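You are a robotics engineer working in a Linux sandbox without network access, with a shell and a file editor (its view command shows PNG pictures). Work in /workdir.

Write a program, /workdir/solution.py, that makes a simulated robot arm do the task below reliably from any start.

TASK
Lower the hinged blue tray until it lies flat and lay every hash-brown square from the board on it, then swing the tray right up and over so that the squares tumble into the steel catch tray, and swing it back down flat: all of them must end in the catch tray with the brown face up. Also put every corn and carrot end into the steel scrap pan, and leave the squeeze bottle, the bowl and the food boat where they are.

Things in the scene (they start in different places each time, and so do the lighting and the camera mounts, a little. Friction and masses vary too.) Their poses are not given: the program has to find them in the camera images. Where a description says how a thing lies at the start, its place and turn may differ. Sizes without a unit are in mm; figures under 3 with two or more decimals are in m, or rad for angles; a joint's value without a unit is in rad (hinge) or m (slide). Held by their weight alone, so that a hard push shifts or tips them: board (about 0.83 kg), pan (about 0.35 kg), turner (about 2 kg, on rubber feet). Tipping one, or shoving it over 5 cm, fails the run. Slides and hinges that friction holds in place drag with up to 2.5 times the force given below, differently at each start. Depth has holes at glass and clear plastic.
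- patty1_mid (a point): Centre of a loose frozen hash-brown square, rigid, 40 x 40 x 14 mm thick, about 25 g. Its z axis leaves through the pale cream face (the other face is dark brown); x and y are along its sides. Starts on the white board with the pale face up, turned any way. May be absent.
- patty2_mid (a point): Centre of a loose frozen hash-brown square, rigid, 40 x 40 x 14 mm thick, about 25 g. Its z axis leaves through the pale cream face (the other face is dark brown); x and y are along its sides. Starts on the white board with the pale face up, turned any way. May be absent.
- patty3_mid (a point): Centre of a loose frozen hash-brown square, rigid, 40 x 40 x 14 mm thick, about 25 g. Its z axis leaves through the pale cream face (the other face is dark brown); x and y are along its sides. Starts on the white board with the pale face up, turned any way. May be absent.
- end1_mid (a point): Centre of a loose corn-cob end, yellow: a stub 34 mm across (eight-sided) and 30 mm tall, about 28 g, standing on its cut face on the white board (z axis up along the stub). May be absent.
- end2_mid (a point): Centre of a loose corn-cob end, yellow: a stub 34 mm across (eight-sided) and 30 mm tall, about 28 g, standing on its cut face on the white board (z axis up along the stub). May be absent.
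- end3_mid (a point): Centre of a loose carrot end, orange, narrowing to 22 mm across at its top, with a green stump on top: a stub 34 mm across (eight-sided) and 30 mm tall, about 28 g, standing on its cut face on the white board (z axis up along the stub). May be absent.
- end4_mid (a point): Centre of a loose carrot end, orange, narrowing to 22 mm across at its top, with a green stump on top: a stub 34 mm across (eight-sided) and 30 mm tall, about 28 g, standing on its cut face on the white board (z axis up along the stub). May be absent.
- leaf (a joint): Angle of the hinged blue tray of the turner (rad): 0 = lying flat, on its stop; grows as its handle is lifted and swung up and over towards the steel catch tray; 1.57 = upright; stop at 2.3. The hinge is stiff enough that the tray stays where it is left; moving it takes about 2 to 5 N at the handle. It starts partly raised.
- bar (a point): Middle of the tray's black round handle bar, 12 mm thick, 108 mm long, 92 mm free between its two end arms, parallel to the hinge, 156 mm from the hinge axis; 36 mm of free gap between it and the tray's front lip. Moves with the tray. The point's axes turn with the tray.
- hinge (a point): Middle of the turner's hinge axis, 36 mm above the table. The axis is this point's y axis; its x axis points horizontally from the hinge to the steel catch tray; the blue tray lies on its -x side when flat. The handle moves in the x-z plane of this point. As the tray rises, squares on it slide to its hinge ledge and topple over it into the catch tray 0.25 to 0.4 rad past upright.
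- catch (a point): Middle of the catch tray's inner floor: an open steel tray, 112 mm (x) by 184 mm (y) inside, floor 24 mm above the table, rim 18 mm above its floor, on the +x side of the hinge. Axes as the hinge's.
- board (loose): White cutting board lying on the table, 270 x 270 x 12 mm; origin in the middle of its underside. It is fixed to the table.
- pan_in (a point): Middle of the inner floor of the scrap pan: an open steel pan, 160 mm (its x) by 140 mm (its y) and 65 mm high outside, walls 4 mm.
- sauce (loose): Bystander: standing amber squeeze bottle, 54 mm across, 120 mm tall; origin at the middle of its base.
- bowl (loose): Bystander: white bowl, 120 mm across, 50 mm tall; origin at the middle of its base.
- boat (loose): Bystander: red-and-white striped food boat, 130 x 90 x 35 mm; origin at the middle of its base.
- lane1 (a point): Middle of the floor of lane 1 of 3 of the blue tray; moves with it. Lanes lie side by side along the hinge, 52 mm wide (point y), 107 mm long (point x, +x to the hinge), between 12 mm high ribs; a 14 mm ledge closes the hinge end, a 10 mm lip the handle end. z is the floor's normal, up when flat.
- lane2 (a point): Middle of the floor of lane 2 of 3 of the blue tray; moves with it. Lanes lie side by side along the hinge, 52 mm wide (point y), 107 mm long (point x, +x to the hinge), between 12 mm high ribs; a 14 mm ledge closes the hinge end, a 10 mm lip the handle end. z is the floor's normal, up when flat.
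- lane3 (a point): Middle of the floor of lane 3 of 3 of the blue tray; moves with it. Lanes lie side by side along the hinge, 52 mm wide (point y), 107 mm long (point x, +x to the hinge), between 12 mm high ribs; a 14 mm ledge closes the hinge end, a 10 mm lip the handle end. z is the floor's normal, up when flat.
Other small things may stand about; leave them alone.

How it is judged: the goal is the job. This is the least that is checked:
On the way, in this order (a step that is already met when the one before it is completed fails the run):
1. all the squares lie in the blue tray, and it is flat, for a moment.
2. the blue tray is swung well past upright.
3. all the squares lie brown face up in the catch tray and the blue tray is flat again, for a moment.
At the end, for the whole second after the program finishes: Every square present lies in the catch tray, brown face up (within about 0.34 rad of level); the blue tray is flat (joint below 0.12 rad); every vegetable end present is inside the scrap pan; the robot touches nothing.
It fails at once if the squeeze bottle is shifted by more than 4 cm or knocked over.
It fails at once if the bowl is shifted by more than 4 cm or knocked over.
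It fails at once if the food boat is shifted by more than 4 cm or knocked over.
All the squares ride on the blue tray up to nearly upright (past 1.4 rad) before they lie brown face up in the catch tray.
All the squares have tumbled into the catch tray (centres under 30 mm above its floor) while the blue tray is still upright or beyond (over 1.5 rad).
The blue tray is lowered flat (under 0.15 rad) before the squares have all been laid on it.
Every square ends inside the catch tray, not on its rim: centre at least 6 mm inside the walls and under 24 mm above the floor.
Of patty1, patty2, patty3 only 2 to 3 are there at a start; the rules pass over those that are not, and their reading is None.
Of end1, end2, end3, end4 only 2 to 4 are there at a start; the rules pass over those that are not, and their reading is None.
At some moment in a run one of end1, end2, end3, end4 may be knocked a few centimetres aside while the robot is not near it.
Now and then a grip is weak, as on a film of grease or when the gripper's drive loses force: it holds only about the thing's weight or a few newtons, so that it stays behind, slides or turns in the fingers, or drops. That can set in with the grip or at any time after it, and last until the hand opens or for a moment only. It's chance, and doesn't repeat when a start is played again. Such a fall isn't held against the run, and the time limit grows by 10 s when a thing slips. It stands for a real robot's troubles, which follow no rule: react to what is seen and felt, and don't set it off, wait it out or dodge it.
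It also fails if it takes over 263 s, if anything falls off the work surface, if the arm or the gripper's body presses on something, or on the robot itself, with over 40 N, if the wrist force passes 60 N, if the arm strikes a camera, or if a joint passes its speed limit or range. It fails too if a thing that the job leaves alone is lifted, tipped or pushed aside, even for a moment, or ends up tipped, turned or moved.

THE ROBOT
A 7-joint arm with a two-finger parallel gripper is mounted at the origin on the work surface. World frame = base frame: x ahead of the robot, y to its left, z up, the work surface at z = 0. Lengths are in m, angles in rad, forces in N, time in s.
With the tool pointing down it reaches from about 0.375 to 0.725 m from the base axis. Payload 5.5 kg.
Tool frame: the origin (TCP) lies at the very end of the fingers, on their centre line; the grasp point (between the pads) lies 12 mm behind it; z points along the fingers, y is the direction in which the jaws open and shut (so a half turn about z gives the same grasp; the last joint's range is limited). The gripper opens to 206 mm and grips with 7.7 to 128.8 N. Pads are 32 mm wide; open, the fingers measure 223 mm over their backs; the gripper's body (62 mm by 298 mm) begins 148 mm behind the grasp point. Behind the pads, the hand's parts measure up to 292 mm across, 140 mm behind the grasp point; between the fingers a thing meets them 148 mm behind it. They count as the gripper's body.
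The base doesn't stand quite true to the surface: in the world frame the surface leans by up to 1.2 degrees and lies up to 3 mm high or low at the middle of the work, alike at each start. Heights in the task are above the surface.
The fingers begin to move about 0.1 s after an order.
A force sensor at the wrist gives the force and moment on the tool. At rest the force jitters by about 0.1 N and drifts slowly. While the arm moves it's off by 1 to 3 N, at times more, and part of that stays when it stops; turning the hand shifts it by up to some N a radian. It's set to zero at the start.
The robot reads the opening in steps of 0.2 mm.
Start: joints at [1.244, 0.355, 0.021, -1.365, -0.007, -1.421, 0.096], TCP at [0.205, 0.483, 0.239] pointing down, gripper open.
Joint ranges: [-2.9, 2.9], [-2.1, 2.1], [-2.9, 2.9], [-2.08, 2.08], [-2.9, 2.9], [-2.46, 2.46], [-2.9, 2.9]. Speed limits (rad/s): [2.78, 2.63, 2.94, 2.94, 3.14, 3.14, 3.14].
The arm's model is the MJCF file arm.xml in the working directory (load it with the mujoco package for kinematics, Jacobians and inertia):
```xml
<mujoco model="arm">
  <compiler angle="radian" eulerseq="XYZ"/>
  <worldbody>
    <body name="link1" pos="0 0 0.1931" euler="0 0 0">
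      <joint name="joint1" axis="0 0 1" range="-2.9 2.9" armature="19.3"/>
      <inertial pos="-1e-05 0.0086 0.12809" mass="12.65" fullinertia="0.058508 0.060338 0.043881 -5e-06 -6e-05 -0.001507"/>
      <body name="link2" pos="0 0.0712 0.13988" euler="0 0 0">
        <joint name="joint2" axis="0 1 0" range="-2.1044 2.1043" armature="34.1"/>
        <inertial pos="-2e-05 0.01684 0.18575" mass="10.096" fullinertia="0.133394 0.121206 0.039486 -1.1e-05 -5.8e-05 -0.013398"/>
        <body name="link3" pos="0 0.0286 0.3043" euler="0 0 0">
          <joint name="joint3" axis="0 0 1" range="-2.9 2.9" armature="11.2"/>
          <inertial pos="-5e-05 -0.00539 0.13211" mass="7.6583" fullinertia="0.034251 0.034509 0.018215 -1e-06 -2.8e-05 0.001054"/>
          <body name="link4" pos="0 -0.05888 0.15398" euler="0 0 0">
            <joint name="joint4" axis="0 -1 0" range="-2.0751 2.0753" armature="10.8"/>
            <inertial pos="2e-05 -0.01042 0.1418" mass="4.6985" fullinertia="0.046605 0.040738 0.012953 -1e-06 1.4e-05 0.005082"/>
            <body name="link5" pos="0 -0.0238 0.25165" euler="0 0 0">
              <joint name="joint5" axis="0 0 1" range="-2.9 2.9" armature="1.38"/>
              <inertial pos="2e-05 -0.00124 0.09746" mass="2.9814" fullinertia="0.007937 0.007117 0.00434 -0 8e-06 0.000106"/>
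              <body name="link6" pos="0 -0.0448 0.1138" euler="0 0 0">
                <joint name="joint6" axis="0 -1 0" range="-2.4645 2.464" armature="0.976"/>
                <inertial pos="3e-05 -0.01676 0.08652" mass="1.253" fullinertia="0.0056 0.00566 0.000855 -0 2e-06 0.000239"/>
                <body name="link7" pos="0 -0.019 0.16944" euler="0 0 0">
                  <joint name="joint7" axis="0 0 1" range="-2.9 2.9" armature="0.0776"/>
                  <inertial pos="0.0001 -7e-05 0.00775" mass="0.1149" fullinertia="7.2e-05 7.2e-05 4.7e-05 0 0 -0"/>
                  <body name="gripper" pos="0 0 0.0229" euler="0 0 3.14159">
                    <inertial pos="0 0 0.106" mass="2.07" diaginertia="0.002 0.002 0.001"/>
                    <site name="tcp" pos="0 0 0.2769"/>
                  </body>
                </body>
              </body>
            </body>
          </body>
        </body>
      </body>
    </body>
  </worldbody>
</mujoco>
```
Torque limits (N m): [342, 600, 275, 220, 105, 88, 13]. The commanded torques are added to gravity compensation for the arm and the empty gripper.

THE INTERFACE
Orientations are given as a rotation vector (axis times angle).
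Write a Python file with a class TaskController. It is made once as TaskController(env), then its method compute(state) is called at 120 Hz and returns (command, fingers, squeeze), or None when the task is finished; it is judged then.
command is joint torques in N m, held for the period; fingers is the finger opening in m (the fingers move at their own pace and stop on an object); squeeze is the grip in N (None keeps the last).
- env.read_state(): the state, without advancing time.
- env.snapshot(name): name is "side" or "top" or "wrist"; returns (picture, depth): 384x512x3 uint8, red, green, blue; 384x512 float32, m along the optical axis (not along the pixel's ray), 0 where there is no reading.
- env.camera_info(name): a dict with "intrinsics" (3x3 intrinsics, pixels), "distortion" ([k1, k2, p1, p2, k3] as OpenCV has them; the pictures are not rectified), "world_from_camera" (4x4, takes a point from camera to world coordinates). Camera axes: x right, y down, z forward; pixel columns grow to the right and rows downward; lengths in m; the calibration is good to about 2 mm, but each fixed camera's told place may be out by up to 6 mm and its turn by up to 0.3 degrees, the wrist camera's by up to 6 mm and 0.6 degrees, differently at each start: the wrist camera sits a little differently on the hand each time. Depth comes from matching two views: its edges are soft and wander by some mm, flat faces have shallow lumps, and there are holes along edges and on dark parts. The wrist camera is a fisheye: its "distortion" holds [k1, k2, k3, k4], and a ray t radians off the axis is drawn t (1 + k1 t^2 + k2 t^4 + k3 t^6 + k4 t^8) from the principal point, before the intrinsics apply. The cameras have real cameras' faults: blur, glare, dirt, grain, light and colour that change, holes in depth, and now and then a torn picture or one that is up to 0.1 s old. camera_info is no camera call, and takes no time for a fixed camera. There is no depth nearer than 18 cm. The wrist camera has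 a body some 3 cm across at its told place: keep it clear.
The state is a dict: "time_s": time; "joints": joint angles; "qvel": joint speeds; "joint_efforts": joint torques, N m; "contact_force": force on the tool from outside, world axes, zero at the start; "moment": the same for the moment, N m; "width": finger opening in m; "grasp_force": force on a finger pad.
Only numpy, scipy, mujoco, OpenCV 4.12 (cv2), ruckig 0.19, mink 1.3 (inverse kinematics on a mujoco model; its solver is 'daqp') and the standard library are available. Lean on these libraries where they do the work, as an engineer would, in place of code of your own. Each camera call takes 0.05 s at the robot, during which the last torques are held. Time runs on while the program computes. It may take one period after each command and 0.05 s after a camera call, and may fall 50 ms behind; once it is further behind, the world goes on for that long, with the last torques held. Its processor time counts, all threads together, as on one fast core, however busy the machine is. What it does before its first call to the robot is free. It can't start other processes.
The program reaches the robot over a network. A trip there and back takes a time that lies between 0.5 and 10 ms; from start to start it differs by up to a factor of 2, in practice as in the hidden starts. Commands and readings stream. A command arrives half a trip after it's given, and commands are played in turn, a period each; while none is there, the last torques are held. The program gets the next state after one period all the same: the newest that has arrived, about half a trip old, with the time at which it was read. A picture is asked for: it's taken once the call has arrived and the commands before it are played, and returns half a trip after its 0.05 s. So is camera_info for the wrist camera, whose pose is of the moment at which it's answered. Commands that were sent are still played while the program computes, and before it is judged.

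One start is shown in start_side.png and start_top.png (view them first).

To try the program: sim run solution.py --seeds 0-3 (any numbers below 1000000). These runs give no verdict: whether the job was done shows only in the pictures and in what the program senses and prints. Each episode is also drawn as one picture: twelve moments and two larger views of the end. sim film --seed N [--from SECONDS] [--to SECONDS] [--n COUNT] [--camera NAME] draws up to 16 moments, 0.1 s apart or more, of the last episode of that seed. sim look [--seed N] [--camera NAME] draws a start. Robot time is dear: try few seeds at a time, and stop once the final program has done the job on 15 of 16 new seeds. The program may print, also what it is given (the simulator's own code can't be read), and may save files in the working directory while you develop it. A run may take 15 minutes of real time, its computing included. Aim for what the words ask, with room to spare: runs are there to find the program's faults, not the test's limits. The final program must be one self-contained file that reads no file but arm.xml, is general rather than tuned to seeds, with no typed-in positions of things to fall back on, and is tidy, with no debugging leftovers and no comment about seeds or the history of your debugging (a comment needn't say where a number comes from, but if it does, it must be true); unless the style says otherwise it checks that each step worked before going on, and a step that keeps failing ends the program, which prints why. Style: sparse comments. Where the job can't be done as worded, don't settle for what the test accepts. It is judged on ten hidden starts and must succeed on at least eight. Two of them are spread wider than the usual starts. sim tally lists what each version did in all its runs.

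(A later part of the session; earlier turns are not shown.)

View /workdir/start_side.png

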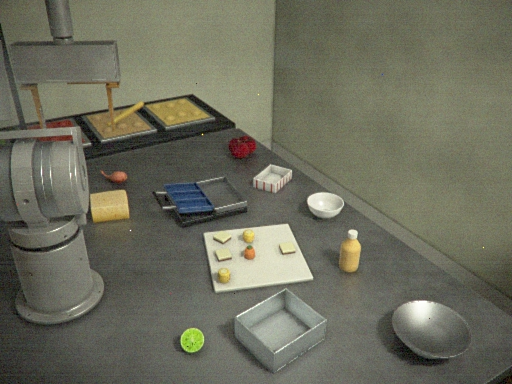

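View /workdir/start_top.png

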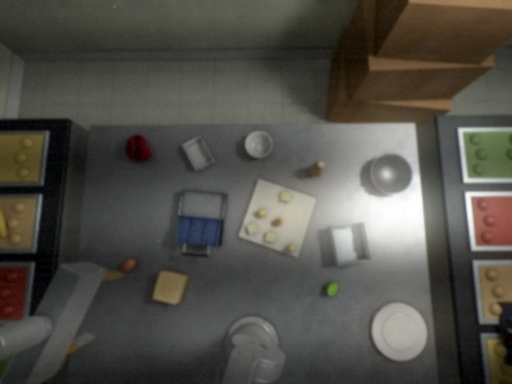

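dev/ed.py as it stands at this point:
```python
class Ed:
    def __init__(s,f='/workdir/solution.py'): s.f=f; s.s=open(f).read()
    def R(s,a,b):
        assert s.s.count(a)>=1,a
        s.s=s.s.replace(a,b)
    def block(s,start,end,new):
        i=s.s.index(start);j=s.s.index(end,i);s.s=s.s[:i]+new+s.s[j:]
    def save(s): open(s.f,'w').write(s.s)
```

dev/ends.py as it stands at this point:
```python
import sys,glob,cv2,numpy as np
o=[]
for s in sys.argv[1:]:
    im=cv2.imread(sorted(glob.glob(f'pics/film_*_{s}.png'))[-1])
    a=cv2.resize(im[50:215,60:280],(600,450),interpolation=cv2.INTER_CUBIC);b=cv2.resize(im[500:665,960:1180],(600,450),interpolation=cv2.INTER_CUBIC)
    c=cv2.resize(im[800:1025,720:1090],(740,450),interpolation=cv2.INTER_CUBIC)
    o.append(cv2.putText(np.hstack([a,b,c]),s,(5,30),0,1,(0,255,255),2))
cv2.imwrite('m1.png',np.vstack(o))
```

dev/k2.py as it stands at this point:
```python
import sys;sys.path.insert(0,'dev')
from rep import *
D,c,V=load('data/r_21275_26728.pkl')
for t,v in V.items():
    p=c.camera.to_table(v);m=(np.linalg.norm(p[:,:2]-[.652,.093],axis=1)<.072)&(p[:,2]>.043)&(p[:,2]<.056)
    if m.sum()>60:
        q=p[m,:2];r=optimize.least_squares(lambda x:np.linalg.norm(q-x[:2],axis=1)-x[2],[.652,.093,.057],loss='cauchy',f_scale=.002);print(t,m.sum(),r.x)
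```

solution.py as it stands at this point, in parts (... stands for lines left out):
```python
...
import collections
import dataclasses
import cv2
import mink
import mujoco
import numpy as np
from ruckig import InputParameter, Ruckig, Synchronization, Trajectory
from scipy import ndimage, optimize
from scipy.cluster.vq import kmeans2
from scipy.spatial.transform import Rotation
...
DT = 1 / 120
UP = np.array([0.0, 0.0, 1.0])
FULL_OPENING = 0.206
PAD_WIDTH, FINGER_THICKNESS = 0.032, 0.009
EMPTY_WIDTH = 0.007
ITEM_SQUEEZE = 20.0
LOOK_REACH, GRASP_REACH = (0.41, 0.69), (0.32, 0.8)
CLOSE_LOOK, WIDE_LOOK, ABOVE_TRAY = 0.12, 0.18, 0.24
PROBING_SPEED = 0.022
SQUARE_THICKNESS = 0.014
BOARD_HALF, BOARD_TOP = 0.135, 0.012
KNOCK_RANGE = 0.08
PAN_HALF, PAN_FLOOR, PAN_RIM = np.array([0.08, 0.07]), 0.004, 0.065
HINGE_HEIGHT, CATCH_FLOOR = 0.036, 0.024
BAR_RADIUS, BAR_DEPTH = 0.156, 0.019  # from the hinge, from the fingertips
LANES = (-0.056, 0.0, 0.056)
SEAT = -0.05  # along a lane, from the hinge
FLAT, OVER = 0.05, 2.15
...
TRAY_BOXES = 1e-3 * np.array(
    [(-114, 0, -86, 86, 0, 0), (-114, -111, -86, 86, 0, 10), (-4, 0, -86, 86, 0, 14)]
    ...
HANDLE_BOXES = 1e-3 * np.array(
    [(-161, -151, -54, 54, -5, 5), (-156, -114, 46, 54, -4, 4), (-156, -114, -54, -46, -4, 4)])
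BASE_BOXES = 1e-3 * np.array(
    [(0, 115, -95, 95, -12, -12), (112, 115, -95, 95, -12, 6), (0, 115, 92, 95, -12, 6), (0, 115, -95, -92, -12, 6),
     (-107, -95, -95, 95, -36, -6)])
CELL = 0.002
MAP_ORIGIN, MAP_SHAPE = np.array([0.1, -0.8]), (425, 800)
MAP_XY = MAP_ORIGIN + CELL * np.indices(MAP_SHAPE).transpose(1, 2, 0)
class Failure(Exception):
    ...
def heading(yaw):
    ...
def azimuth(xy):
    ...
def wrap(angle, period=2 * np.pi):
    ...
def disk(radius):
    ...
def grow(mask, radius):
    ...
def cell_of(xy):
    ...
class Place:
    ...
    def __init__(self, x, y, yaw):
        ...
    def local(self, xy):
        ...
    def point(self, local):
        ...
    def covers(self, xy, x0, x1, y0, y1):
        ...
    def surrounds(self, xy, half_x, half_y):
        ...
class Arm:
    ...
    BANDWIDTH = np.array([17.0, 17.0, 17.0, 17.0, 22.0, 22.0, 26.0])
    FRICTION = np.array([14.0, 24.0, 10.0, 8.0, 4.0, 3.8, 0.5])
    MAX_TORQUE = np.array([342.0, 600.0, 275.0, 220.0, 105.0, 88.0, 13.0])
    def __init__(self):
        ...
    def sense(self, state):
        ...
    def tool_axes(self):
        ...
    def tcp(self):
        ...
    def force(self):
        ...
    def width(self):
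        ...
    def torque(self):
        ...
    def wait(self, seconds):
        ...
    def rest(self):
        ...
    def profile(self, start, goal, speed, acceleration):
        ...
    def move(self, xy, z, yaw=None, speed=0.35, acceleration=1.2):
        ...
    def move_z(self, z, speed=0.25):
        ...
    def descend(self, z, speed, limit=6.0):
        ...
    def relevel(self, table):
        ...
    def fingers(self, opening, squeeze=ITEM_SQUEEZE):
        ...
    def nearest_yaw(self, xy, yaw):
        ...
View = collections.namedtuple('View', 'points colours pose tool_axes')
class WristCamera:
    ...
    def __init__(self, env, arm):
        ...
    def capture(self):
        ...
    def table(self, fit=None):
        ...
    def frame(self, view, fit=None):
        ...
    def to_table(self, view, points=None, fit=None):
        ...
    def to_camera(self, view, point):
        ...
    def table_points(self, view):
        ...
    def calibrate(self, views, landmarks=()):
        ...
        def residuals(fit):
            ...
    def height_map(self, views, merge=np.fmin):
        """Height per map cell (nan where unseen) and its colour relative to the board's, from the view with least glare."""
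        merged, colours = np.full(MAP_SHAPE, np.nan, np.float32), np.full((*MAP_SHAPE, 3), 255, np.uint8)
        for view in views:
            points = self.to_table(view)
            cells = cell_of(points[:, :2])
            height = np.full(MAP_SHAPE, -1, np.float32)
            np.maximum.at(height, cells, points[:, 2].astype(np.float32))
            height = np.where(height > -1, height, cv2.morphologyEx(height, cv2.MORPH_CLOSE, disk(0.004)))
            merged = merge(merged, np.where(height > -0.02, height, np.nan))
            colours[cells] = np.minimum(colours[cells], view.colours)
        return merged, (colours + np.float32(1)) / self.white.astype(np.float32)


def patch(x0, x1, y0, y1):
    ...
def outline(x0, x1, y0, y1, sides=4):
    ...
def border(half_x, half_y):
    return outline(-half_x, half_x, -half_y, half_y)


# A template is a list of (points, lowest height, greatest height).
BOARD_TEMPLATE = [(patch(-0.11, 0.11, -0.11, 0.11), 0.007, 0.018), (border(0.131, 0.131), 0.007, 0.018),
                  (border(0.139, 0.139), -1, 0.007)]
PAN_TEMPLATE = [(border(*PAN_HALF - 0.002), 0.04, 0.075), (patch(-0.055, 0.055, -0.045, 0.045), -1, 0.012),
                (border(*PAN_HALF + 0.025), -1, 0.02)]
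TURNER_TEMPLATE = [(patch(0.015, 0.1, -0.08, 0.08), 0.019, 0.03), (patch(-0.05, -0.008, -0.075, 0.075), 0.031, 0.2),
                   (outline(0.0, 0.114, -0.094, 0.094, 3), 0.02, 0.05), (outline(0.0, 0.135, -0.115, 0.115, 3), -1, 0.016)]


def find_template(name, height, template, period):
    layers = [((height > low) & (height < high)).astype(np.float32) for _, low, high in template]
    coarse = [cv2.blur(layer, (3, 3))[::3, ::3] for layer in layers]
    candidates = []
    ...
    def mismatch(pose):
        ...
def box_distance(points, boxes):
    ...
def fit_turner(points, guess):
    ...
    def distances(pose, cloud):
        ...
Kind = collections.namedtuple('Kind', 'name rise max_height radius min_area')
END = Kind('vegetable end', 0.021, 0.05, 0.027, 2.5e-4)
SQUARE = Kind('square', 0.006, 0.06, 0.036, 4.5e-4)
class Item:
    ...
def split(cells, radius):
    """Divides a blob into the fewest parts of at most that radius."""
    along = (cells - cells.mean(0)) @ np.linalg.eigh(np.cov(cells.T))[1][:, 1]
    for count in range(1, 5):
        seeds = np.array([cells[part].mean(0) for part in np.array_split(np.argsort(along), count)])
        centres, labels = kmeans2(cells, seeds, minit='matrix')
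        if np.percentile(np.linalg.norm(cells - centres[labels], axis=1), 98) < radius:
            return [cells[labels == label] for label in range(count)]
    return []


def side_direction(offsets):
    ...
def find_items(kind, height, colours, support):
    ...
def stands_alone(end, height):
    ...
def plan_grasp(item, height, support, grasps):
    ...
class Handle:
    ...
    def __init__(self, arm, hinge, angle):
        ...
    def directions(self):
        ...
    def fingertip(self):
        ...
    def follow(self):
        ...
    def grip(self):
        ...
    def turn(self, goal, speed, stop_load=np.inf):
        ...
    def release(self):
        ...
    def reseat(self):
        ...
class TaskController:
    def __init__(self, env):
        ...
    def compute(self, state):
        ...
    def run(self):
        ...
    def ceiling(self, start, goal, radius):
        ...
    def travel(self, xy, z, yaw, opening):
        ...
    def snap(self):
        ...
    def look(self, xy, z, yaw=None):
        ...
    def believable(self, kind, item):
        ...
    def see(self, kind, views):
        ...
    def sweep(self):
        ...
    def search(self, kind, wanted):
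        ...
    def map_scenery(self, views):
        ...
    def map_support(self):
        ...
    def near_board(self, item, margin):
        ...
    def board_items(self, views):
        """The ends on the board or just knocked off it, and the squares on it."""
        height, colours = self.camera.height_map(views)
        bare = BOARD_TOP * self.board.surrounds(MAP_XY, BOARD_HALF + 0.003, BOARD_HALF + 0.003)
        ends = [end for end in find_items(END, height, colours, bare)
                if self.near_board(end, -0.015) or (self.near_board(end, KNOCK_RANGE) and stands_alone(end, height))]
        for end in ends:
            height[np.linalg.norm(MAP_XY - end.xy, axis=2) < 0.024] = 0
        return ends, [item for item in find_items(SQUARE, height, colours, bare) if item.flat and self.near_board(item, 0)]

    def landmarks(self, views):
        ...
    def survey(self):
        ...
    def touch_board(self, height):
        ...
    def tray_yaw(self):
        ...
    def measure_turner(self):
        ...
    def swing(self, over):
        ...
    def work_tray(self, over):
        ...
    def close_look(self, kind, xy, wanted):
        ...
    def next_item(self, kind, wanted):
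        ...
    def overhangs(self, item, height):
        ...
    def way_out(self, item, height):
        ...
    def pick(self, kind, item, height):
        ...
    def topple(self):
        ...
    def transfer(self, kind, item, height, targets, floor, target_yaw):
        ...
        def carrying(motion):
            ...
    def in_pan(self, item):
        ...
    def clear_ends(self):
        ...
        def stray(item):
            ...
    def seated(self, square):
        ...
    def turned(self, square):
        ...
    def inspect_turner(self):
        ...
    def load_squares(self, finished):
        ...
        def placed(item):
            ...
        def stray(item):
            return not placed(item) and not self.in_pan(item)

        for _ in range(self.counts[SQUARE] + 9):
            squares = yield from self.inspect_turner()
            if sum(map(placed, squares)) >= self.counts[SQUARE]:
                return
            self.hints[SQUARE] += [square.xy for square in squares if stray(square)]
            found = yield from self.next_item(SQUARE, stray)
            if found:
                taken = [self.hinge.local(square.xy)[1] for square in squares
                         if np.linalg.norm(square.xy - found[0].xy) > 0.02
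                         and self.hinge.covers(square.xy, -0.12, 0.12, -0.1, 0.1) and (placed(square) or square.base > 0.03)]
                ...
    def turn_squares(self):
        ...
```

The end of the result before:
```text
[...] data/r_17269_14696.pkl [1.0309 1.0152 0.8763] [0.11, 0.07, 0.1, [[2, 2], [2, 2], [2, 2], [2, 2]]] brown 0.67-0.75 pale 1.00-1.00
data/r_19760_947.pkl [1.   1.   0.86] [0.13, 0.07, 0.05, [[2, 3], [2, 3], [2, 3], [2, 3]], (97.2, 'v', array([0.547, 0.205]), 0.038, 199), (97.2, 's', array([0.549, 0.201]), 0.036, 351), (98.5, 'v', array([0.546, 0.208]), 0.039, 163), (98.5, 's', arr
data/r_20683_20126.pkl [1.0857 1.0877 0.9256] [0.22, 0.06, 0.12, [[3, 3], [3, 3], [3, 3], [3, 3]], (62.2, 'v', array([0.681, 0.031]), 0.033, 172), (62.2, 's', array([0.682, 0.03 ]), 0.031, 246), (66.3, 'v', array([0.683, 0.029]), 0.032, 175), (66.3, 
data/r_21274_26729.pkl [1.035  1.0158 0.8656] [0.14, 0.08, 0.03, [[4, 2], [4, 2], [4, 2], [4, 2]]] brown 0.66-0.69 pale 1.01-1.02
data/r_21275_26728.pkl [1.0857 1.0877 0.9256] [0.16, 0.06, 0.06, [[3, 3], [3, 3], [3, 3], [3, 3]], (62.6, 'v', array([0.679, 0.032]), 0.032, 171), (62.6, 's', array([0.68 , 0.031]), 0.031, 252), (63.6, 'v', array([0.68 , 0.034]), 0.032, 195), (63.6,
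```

```bash
cd /workdir && sed -i 's/-x\[2\],\[.652,.093,.057\]/-.0557,[.645,.095]/' dev/k2.py && OMP_NUM_THREADS=1 python dev/k2.py | tail -6
python - <<'E'
import sys;sys.path.insert(0,'dev')
from ed import Ed
e=Ed()
e.R('"""Height per map cell (nan where unseen) and its colour relative to the board\'s, from the view with least glare."""','"""Height per map cell (nan where unseen) and its least glaring colour, relative to the board\'s."""')
e.R("""                   (outline(0.0, 0.114, -0.094, 0.094, 3), 0.02, 0.05), (outline""","""                   (outline(0.0, 0.114, -0.094, 0.094, 3), 0.02, 0.05),
                   (outline""")
e.R("""        return ends, [item for item in find_items(SQUARE, height, colours, bare) if item.flat and self.near_board(item, 0)]""","""        squares = find_items(SQUARE, height, colours, bare)
        return ends, [square for square in squares if square.flat and self.near_board(square, 0)]""")
e.R("""                         if np.linalg.norm(square.xy - found[0].xy) > 0.02
                         and self.hinge.covers(square.xy, -0.12, 0.12, -0.1, 0.1) and (placed(square) or square.base > 0.03)]""","""                         if np.linalg.norm(square.xy - found[0].xy) > 0.02
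                         and self.hinge.surrounds(square.xy, 0.12, 0.1) and (placed(square) or square.base > 0.03)]""")
e.R("seeds = np.array([cells","starts = np.array([cells");e.R("kmeans2(cells, seeds,","kmeans2(cells, starts,")
e.save()
E
cp solution.py dev/v_b.py; time sim run solution.py --seeds 200-203; python dev/ends.py 200 201 202 203
```

View /workdir/m1.png

```text
38.8 813 [0.6435 0.0942]
62.6 534 [0.645  0.0945]
63.6 1490 [0.6453 0.0953]
78.1 120 [0.6457 0.0955]
78.5 114 [0.6457 0.0955]
135.6 63 [0.643  0.0962]
seed 200: ran (133.73 s, 4.28 s of it while the program computed)
  peaks (forces smoothed over 0.04 s; joint_speed as a share of its limit): {'wrist_N': 10.17, 'joint_speed': 0.56}
  printed:
    Found 3 squares and 3 vegetable ends.
    Done: the squares are turned and the ends are in the pan.
seed 201: ran (127.03 s, 4.33 s of it while the program computed)
  peaks (forces smoothed over 0.04 s; joint_speed as a share of its limit): {'wrist_N': 12.59, 'joint_speed': 0.7}
  printed:
    Found 3 squares and 2 vegetable ends.
    Done: the squares are turned and the ends are in the pan.
seed 202: ran (128.87 s, 4.48 s of it while the program computed)
  peaks (forces smoothed over 0.04 s; joint_speed as a share of its limit): {'wrist_N': 13.36, 'joint_speed': 0.66}
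  printed:
    Found 2 squares and 3 vegetable ends.
    Done: the squares are turned and the ends are in the pan.
seed 203: ran (139.27 s, 5.16 s of it while the program computed)
  peaks (forces smoothed over 0.04 s; joint_speed as a share of its limit): {'wrist_N': 10.8, 'joint_speed': 0.63}
  printed:
    Found 2 squares and 4 vegetable ends.
    Done: the squares are turned and the ends are in the pan.
seed 200 drawn, picture: /workdir/pics/film_39_200.png
seed 201 drawn, picture: /workdir/pics/film_39_201.png
seed 202 drawn, picture: /workdir/pics/film_39_202.png
seed 203 drawn, picture: /workdir/pics/film_39_203.png
4 run

real	4m3.311s
user	0m0.030s
sys	0m0.009s
```

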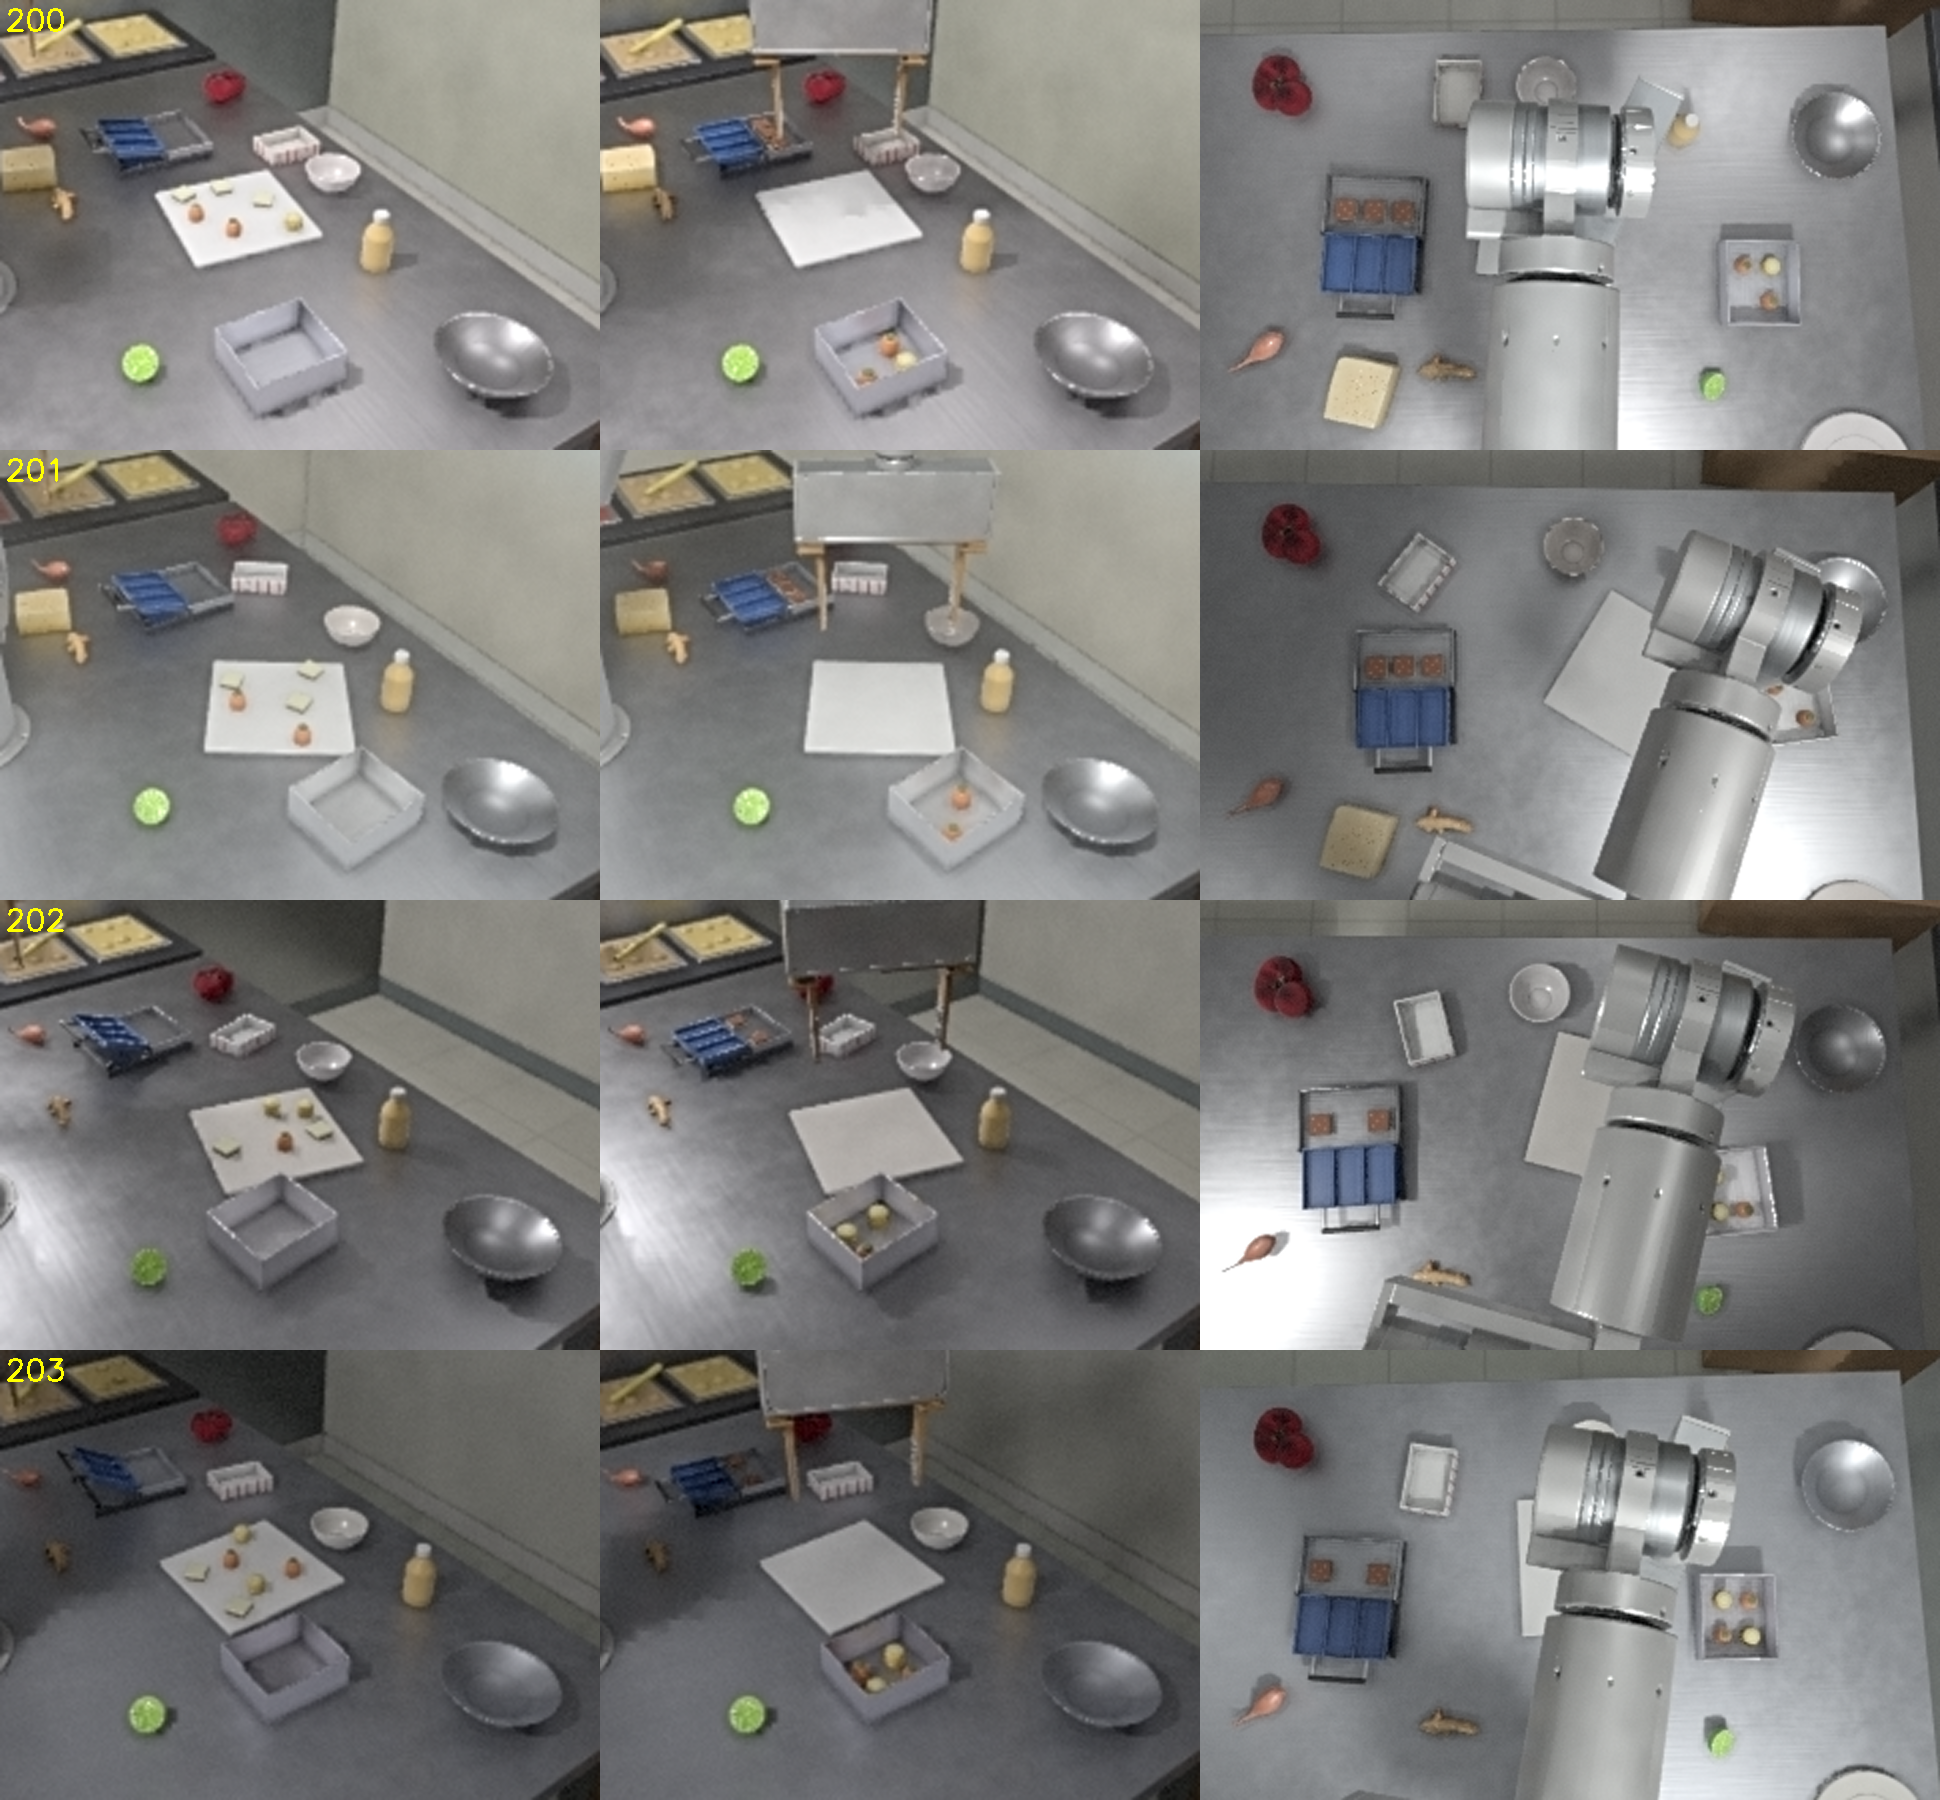

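```bash
cd /workdir && sim run solution.py --seeds 204-207; python dev/ends.py 204 205 206 207
```

View /workdir/m1.png

```text
seed 204: ran (125.69 s, 4.1 s of it while the program computed)
  peaks (forces smoothed over 0.04 s; joint_speed as a share of its limit): {'wrist_N': 12.14, 'joint_speed': 0.57}
  printed:
    Found 3 squares and 2 vegetable ends.
    Done: the squares are turned and the ends are in the pan.
seed 205: ran (159.02 s, 4.72 s of it while the program computed)
  peaks (forces smoothed over 0.04 s; joint_speed as a share of its limit): {'wrist_N': 13.86, 'joint_speed': 0.56}
  printed:
    Found 3 squares and 3 vegetable ends.
    No hold on a vegetable end; looking for it again.
    No hold on a vegetable end; looking for it again.
    Done: the squares are turned and the ends are in the pan.
seed 206: ran (150.95 s, 3.94 s of it while the program computed)
  peaks (forces smoothed over 0.04 s; joint_speed as a share of its limit): {'wrist_N': 10.28, 'joint_speed': 0.57}
  printed:
    Found 2 squares and 4 vegetable ends.
    No hold on a vegetable end; looking for it again.
    Done: the squares are turned and the ends are in the pan.
seed 207: ran (146.67 s, 4.47 s of it while the program computed)
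  peaks (forces smoothed over 0.04 s; joint_speed as a share of its limit): {'wrist_N': 10.38, 'joint_speed': 0.63}
  printed:
    Found 3 squares and 4 vegetable ends.
    Done: the squares are turned and the ends are in the pan.
seed 204 drawn, picture: /workdir/pics/film_43_204.png
seed 205 drawn, picture: /workdir/pics/film_43_205.png
seed 206 drawn, picture: /workdir/pics/film_43_206.png
seed 207 drawn, picture: /workdir/pics/film_43_207.png
4 run
```

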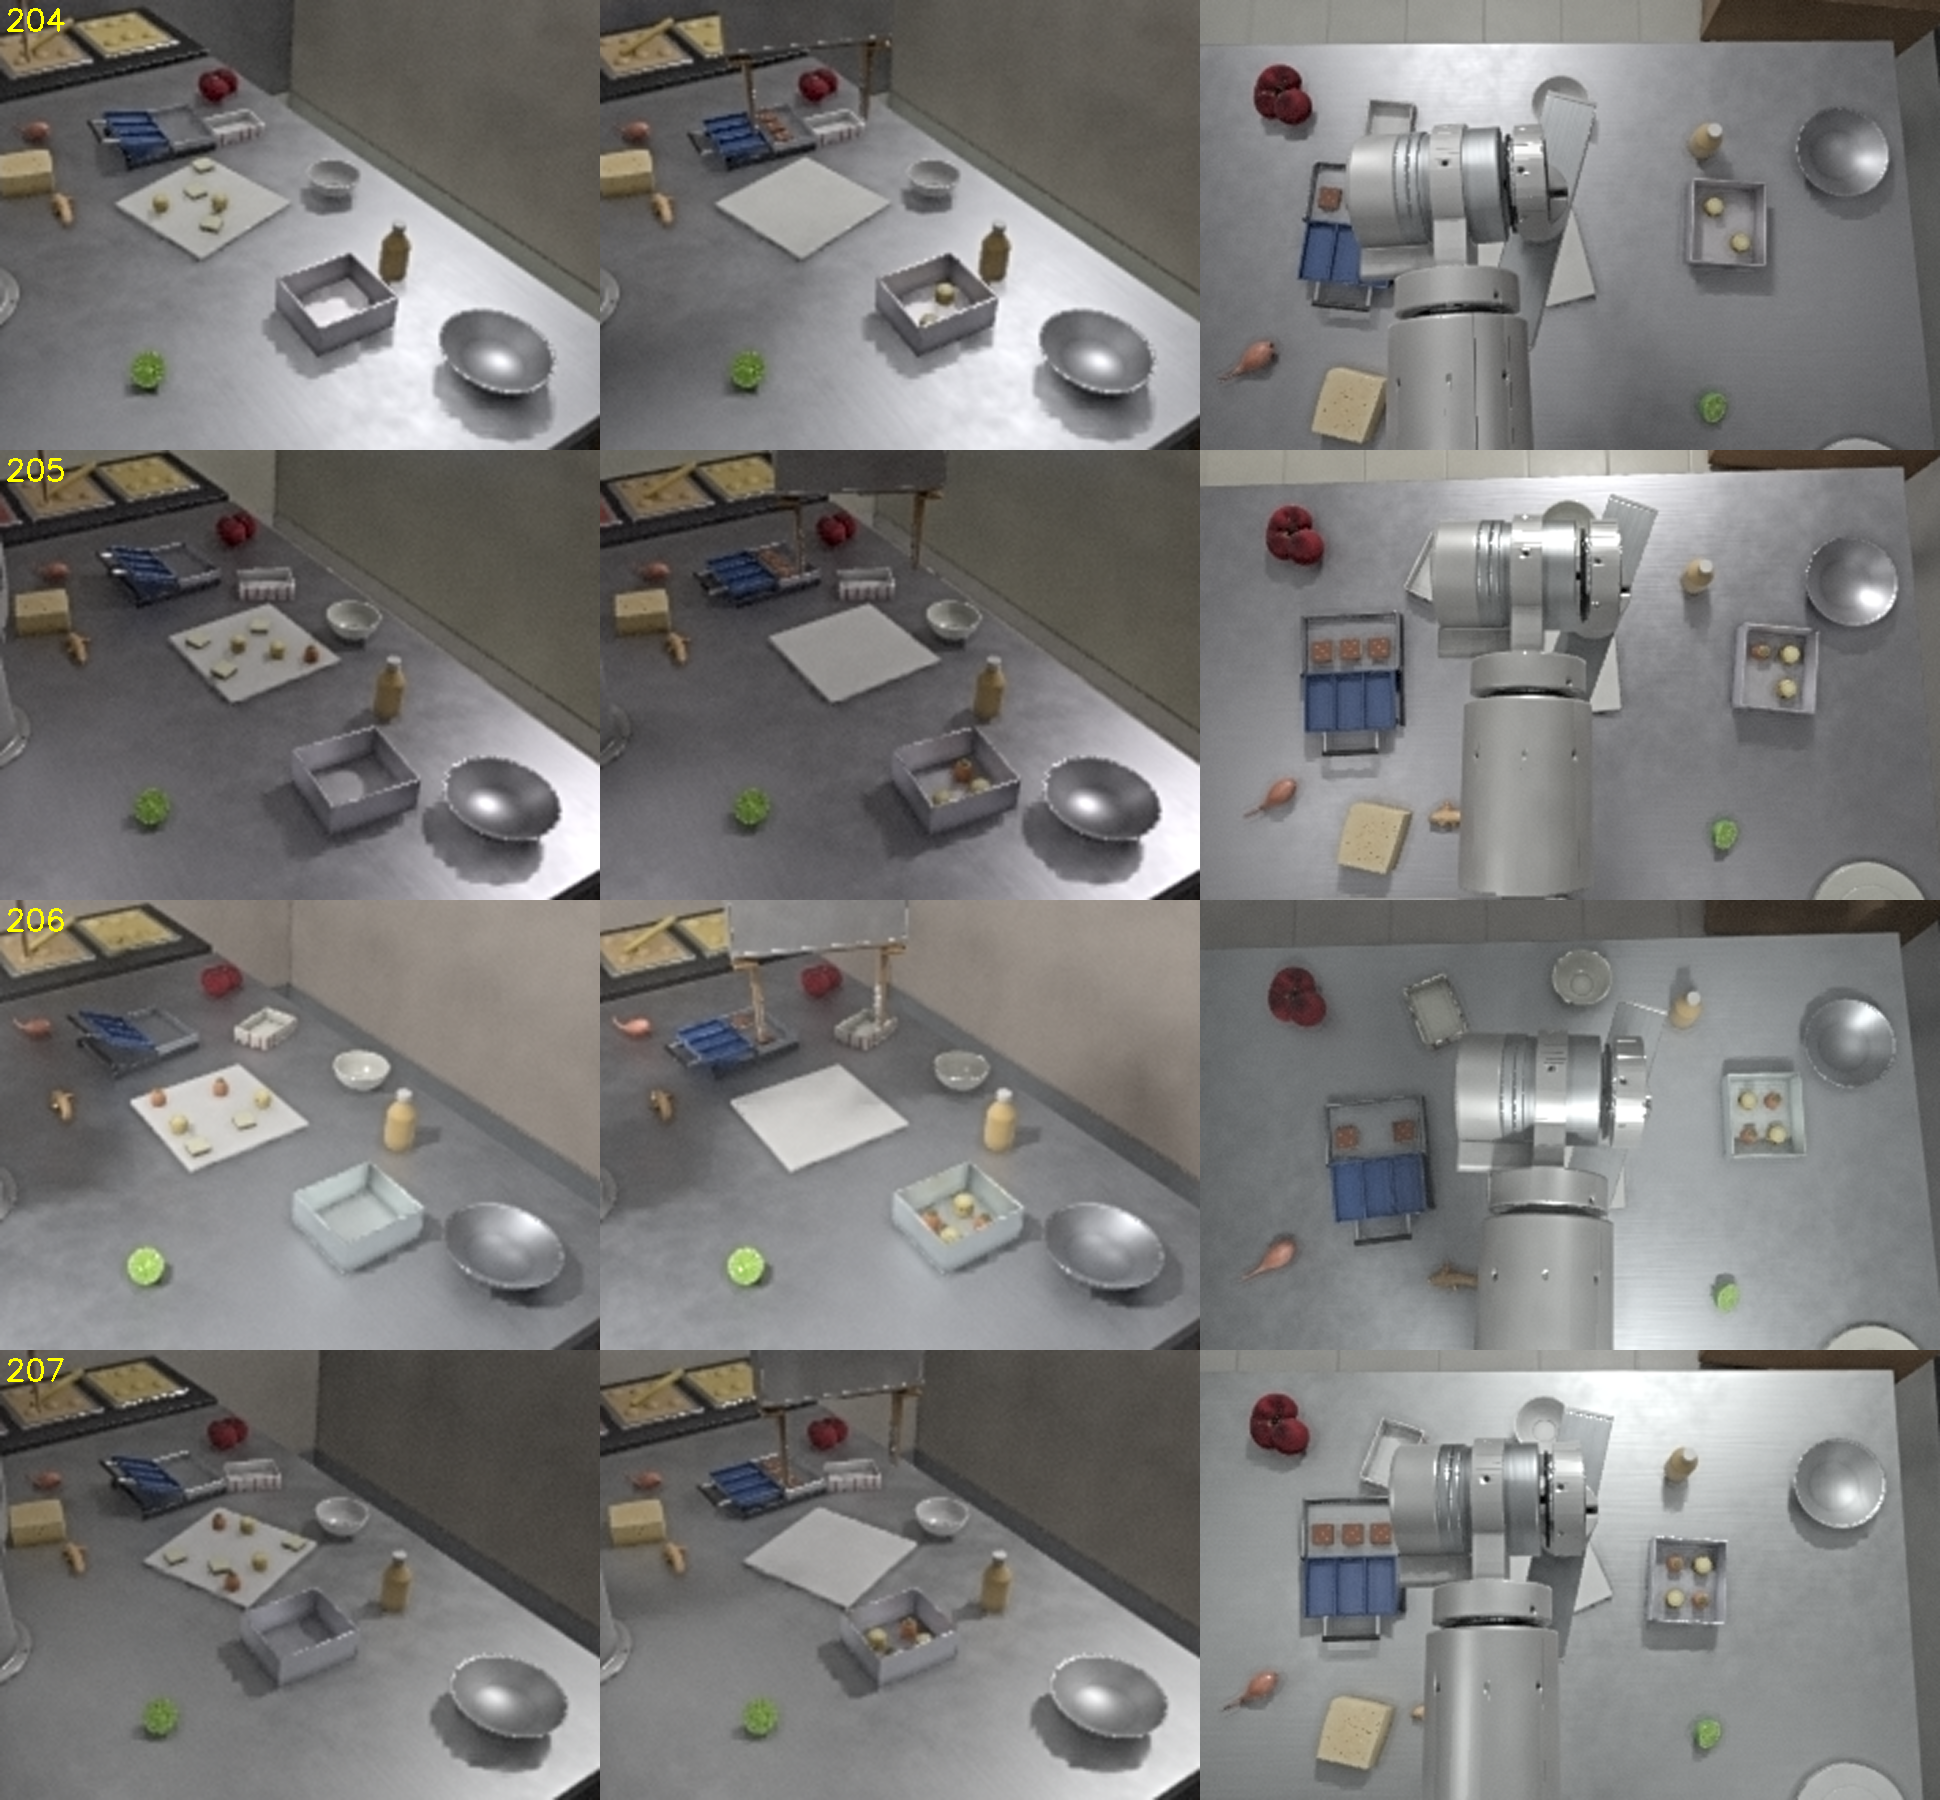

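```bash
cd /workdir && sim film --seed 205 --from 36 --to 90 --n 16 --camera wrist; sim film --seed 206 --from 36 --to 96 --n 16 --camera wrist; sim tally | tail -12
```

```text
picture: /workdir/pics/part_2_205.png
picture: /workdir/pics/part_3_206.png
version 9, dev/f2.py: 1 runs, on seeds 11; peak wrist force 13 N, highest fall 54 mm, largest shift of a thing to be left alone 0 mm
version 10, dev/f3.py: 1 runs, on seeds 6; peak wrist force 14 N, highest fall 9 mm, largest shift of a thing to be left alone 0 mm
version 11, dev/f4.py: 1 runs, on seeds 3; peak wrist force 18 N, highest fall 2 mm, largest shift of a thing to be left alone 12 mm
version 12, dev/f4.py: 1 runs, on seeds 3; peak wrist force 11 N, highest fall 6 mm, largest shift of a thing to be left alone 0 mm
version 13, dev/f4.py: 1 runs, on seeds 3; peak wrist force 11 N, highest fall 14 mm, largest shift of a thing to be left alone 0 mm
version 14, dev/f4.py: 1 runs, on seeds 3; peak wrist force 31 N, highest fall 12 mm, largest shift of a thing to be left alone 82 mm
version 15, dev/f4.py: 1 runs, on seeds 3; peak wrist force 10 N, highest fall 12 mm, largest shift of a thing to be left alone 0 mm
version 16, dev/f4.py: 1 runs, on seeds 3; peak wrist force 14 N, highest fall 9 mm, largest shift of a thing to be left alone 0 mm
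version 17, solution.py: 8 runs, on seeds 100-107; peak wrist force 14 N, highest fall 9 mm, largest shift of a thing to be left alone 0 mm
version 18, dev/traced.py: 1 runs, on seeds 107; peak wrist force 24 N, highest fall 7 mm, largest shift of a thing to be left alone 0 mm
version 19, dev/traced.py: 2 runs, on seeds 5,107; peak wrist force 15 N, highest fall 7 mm, largest shift of a thing to be left alone 0 mm
version 20, solution.py as it stands: 8 runs, on seeds 200-207; peak wrist force 14 N, highest fall 9 mm, largest shift of a thing to be left alone 0 mm
```

View /workdir/pics/part_2_205.png

View /workdir/pics/part_3_206.png

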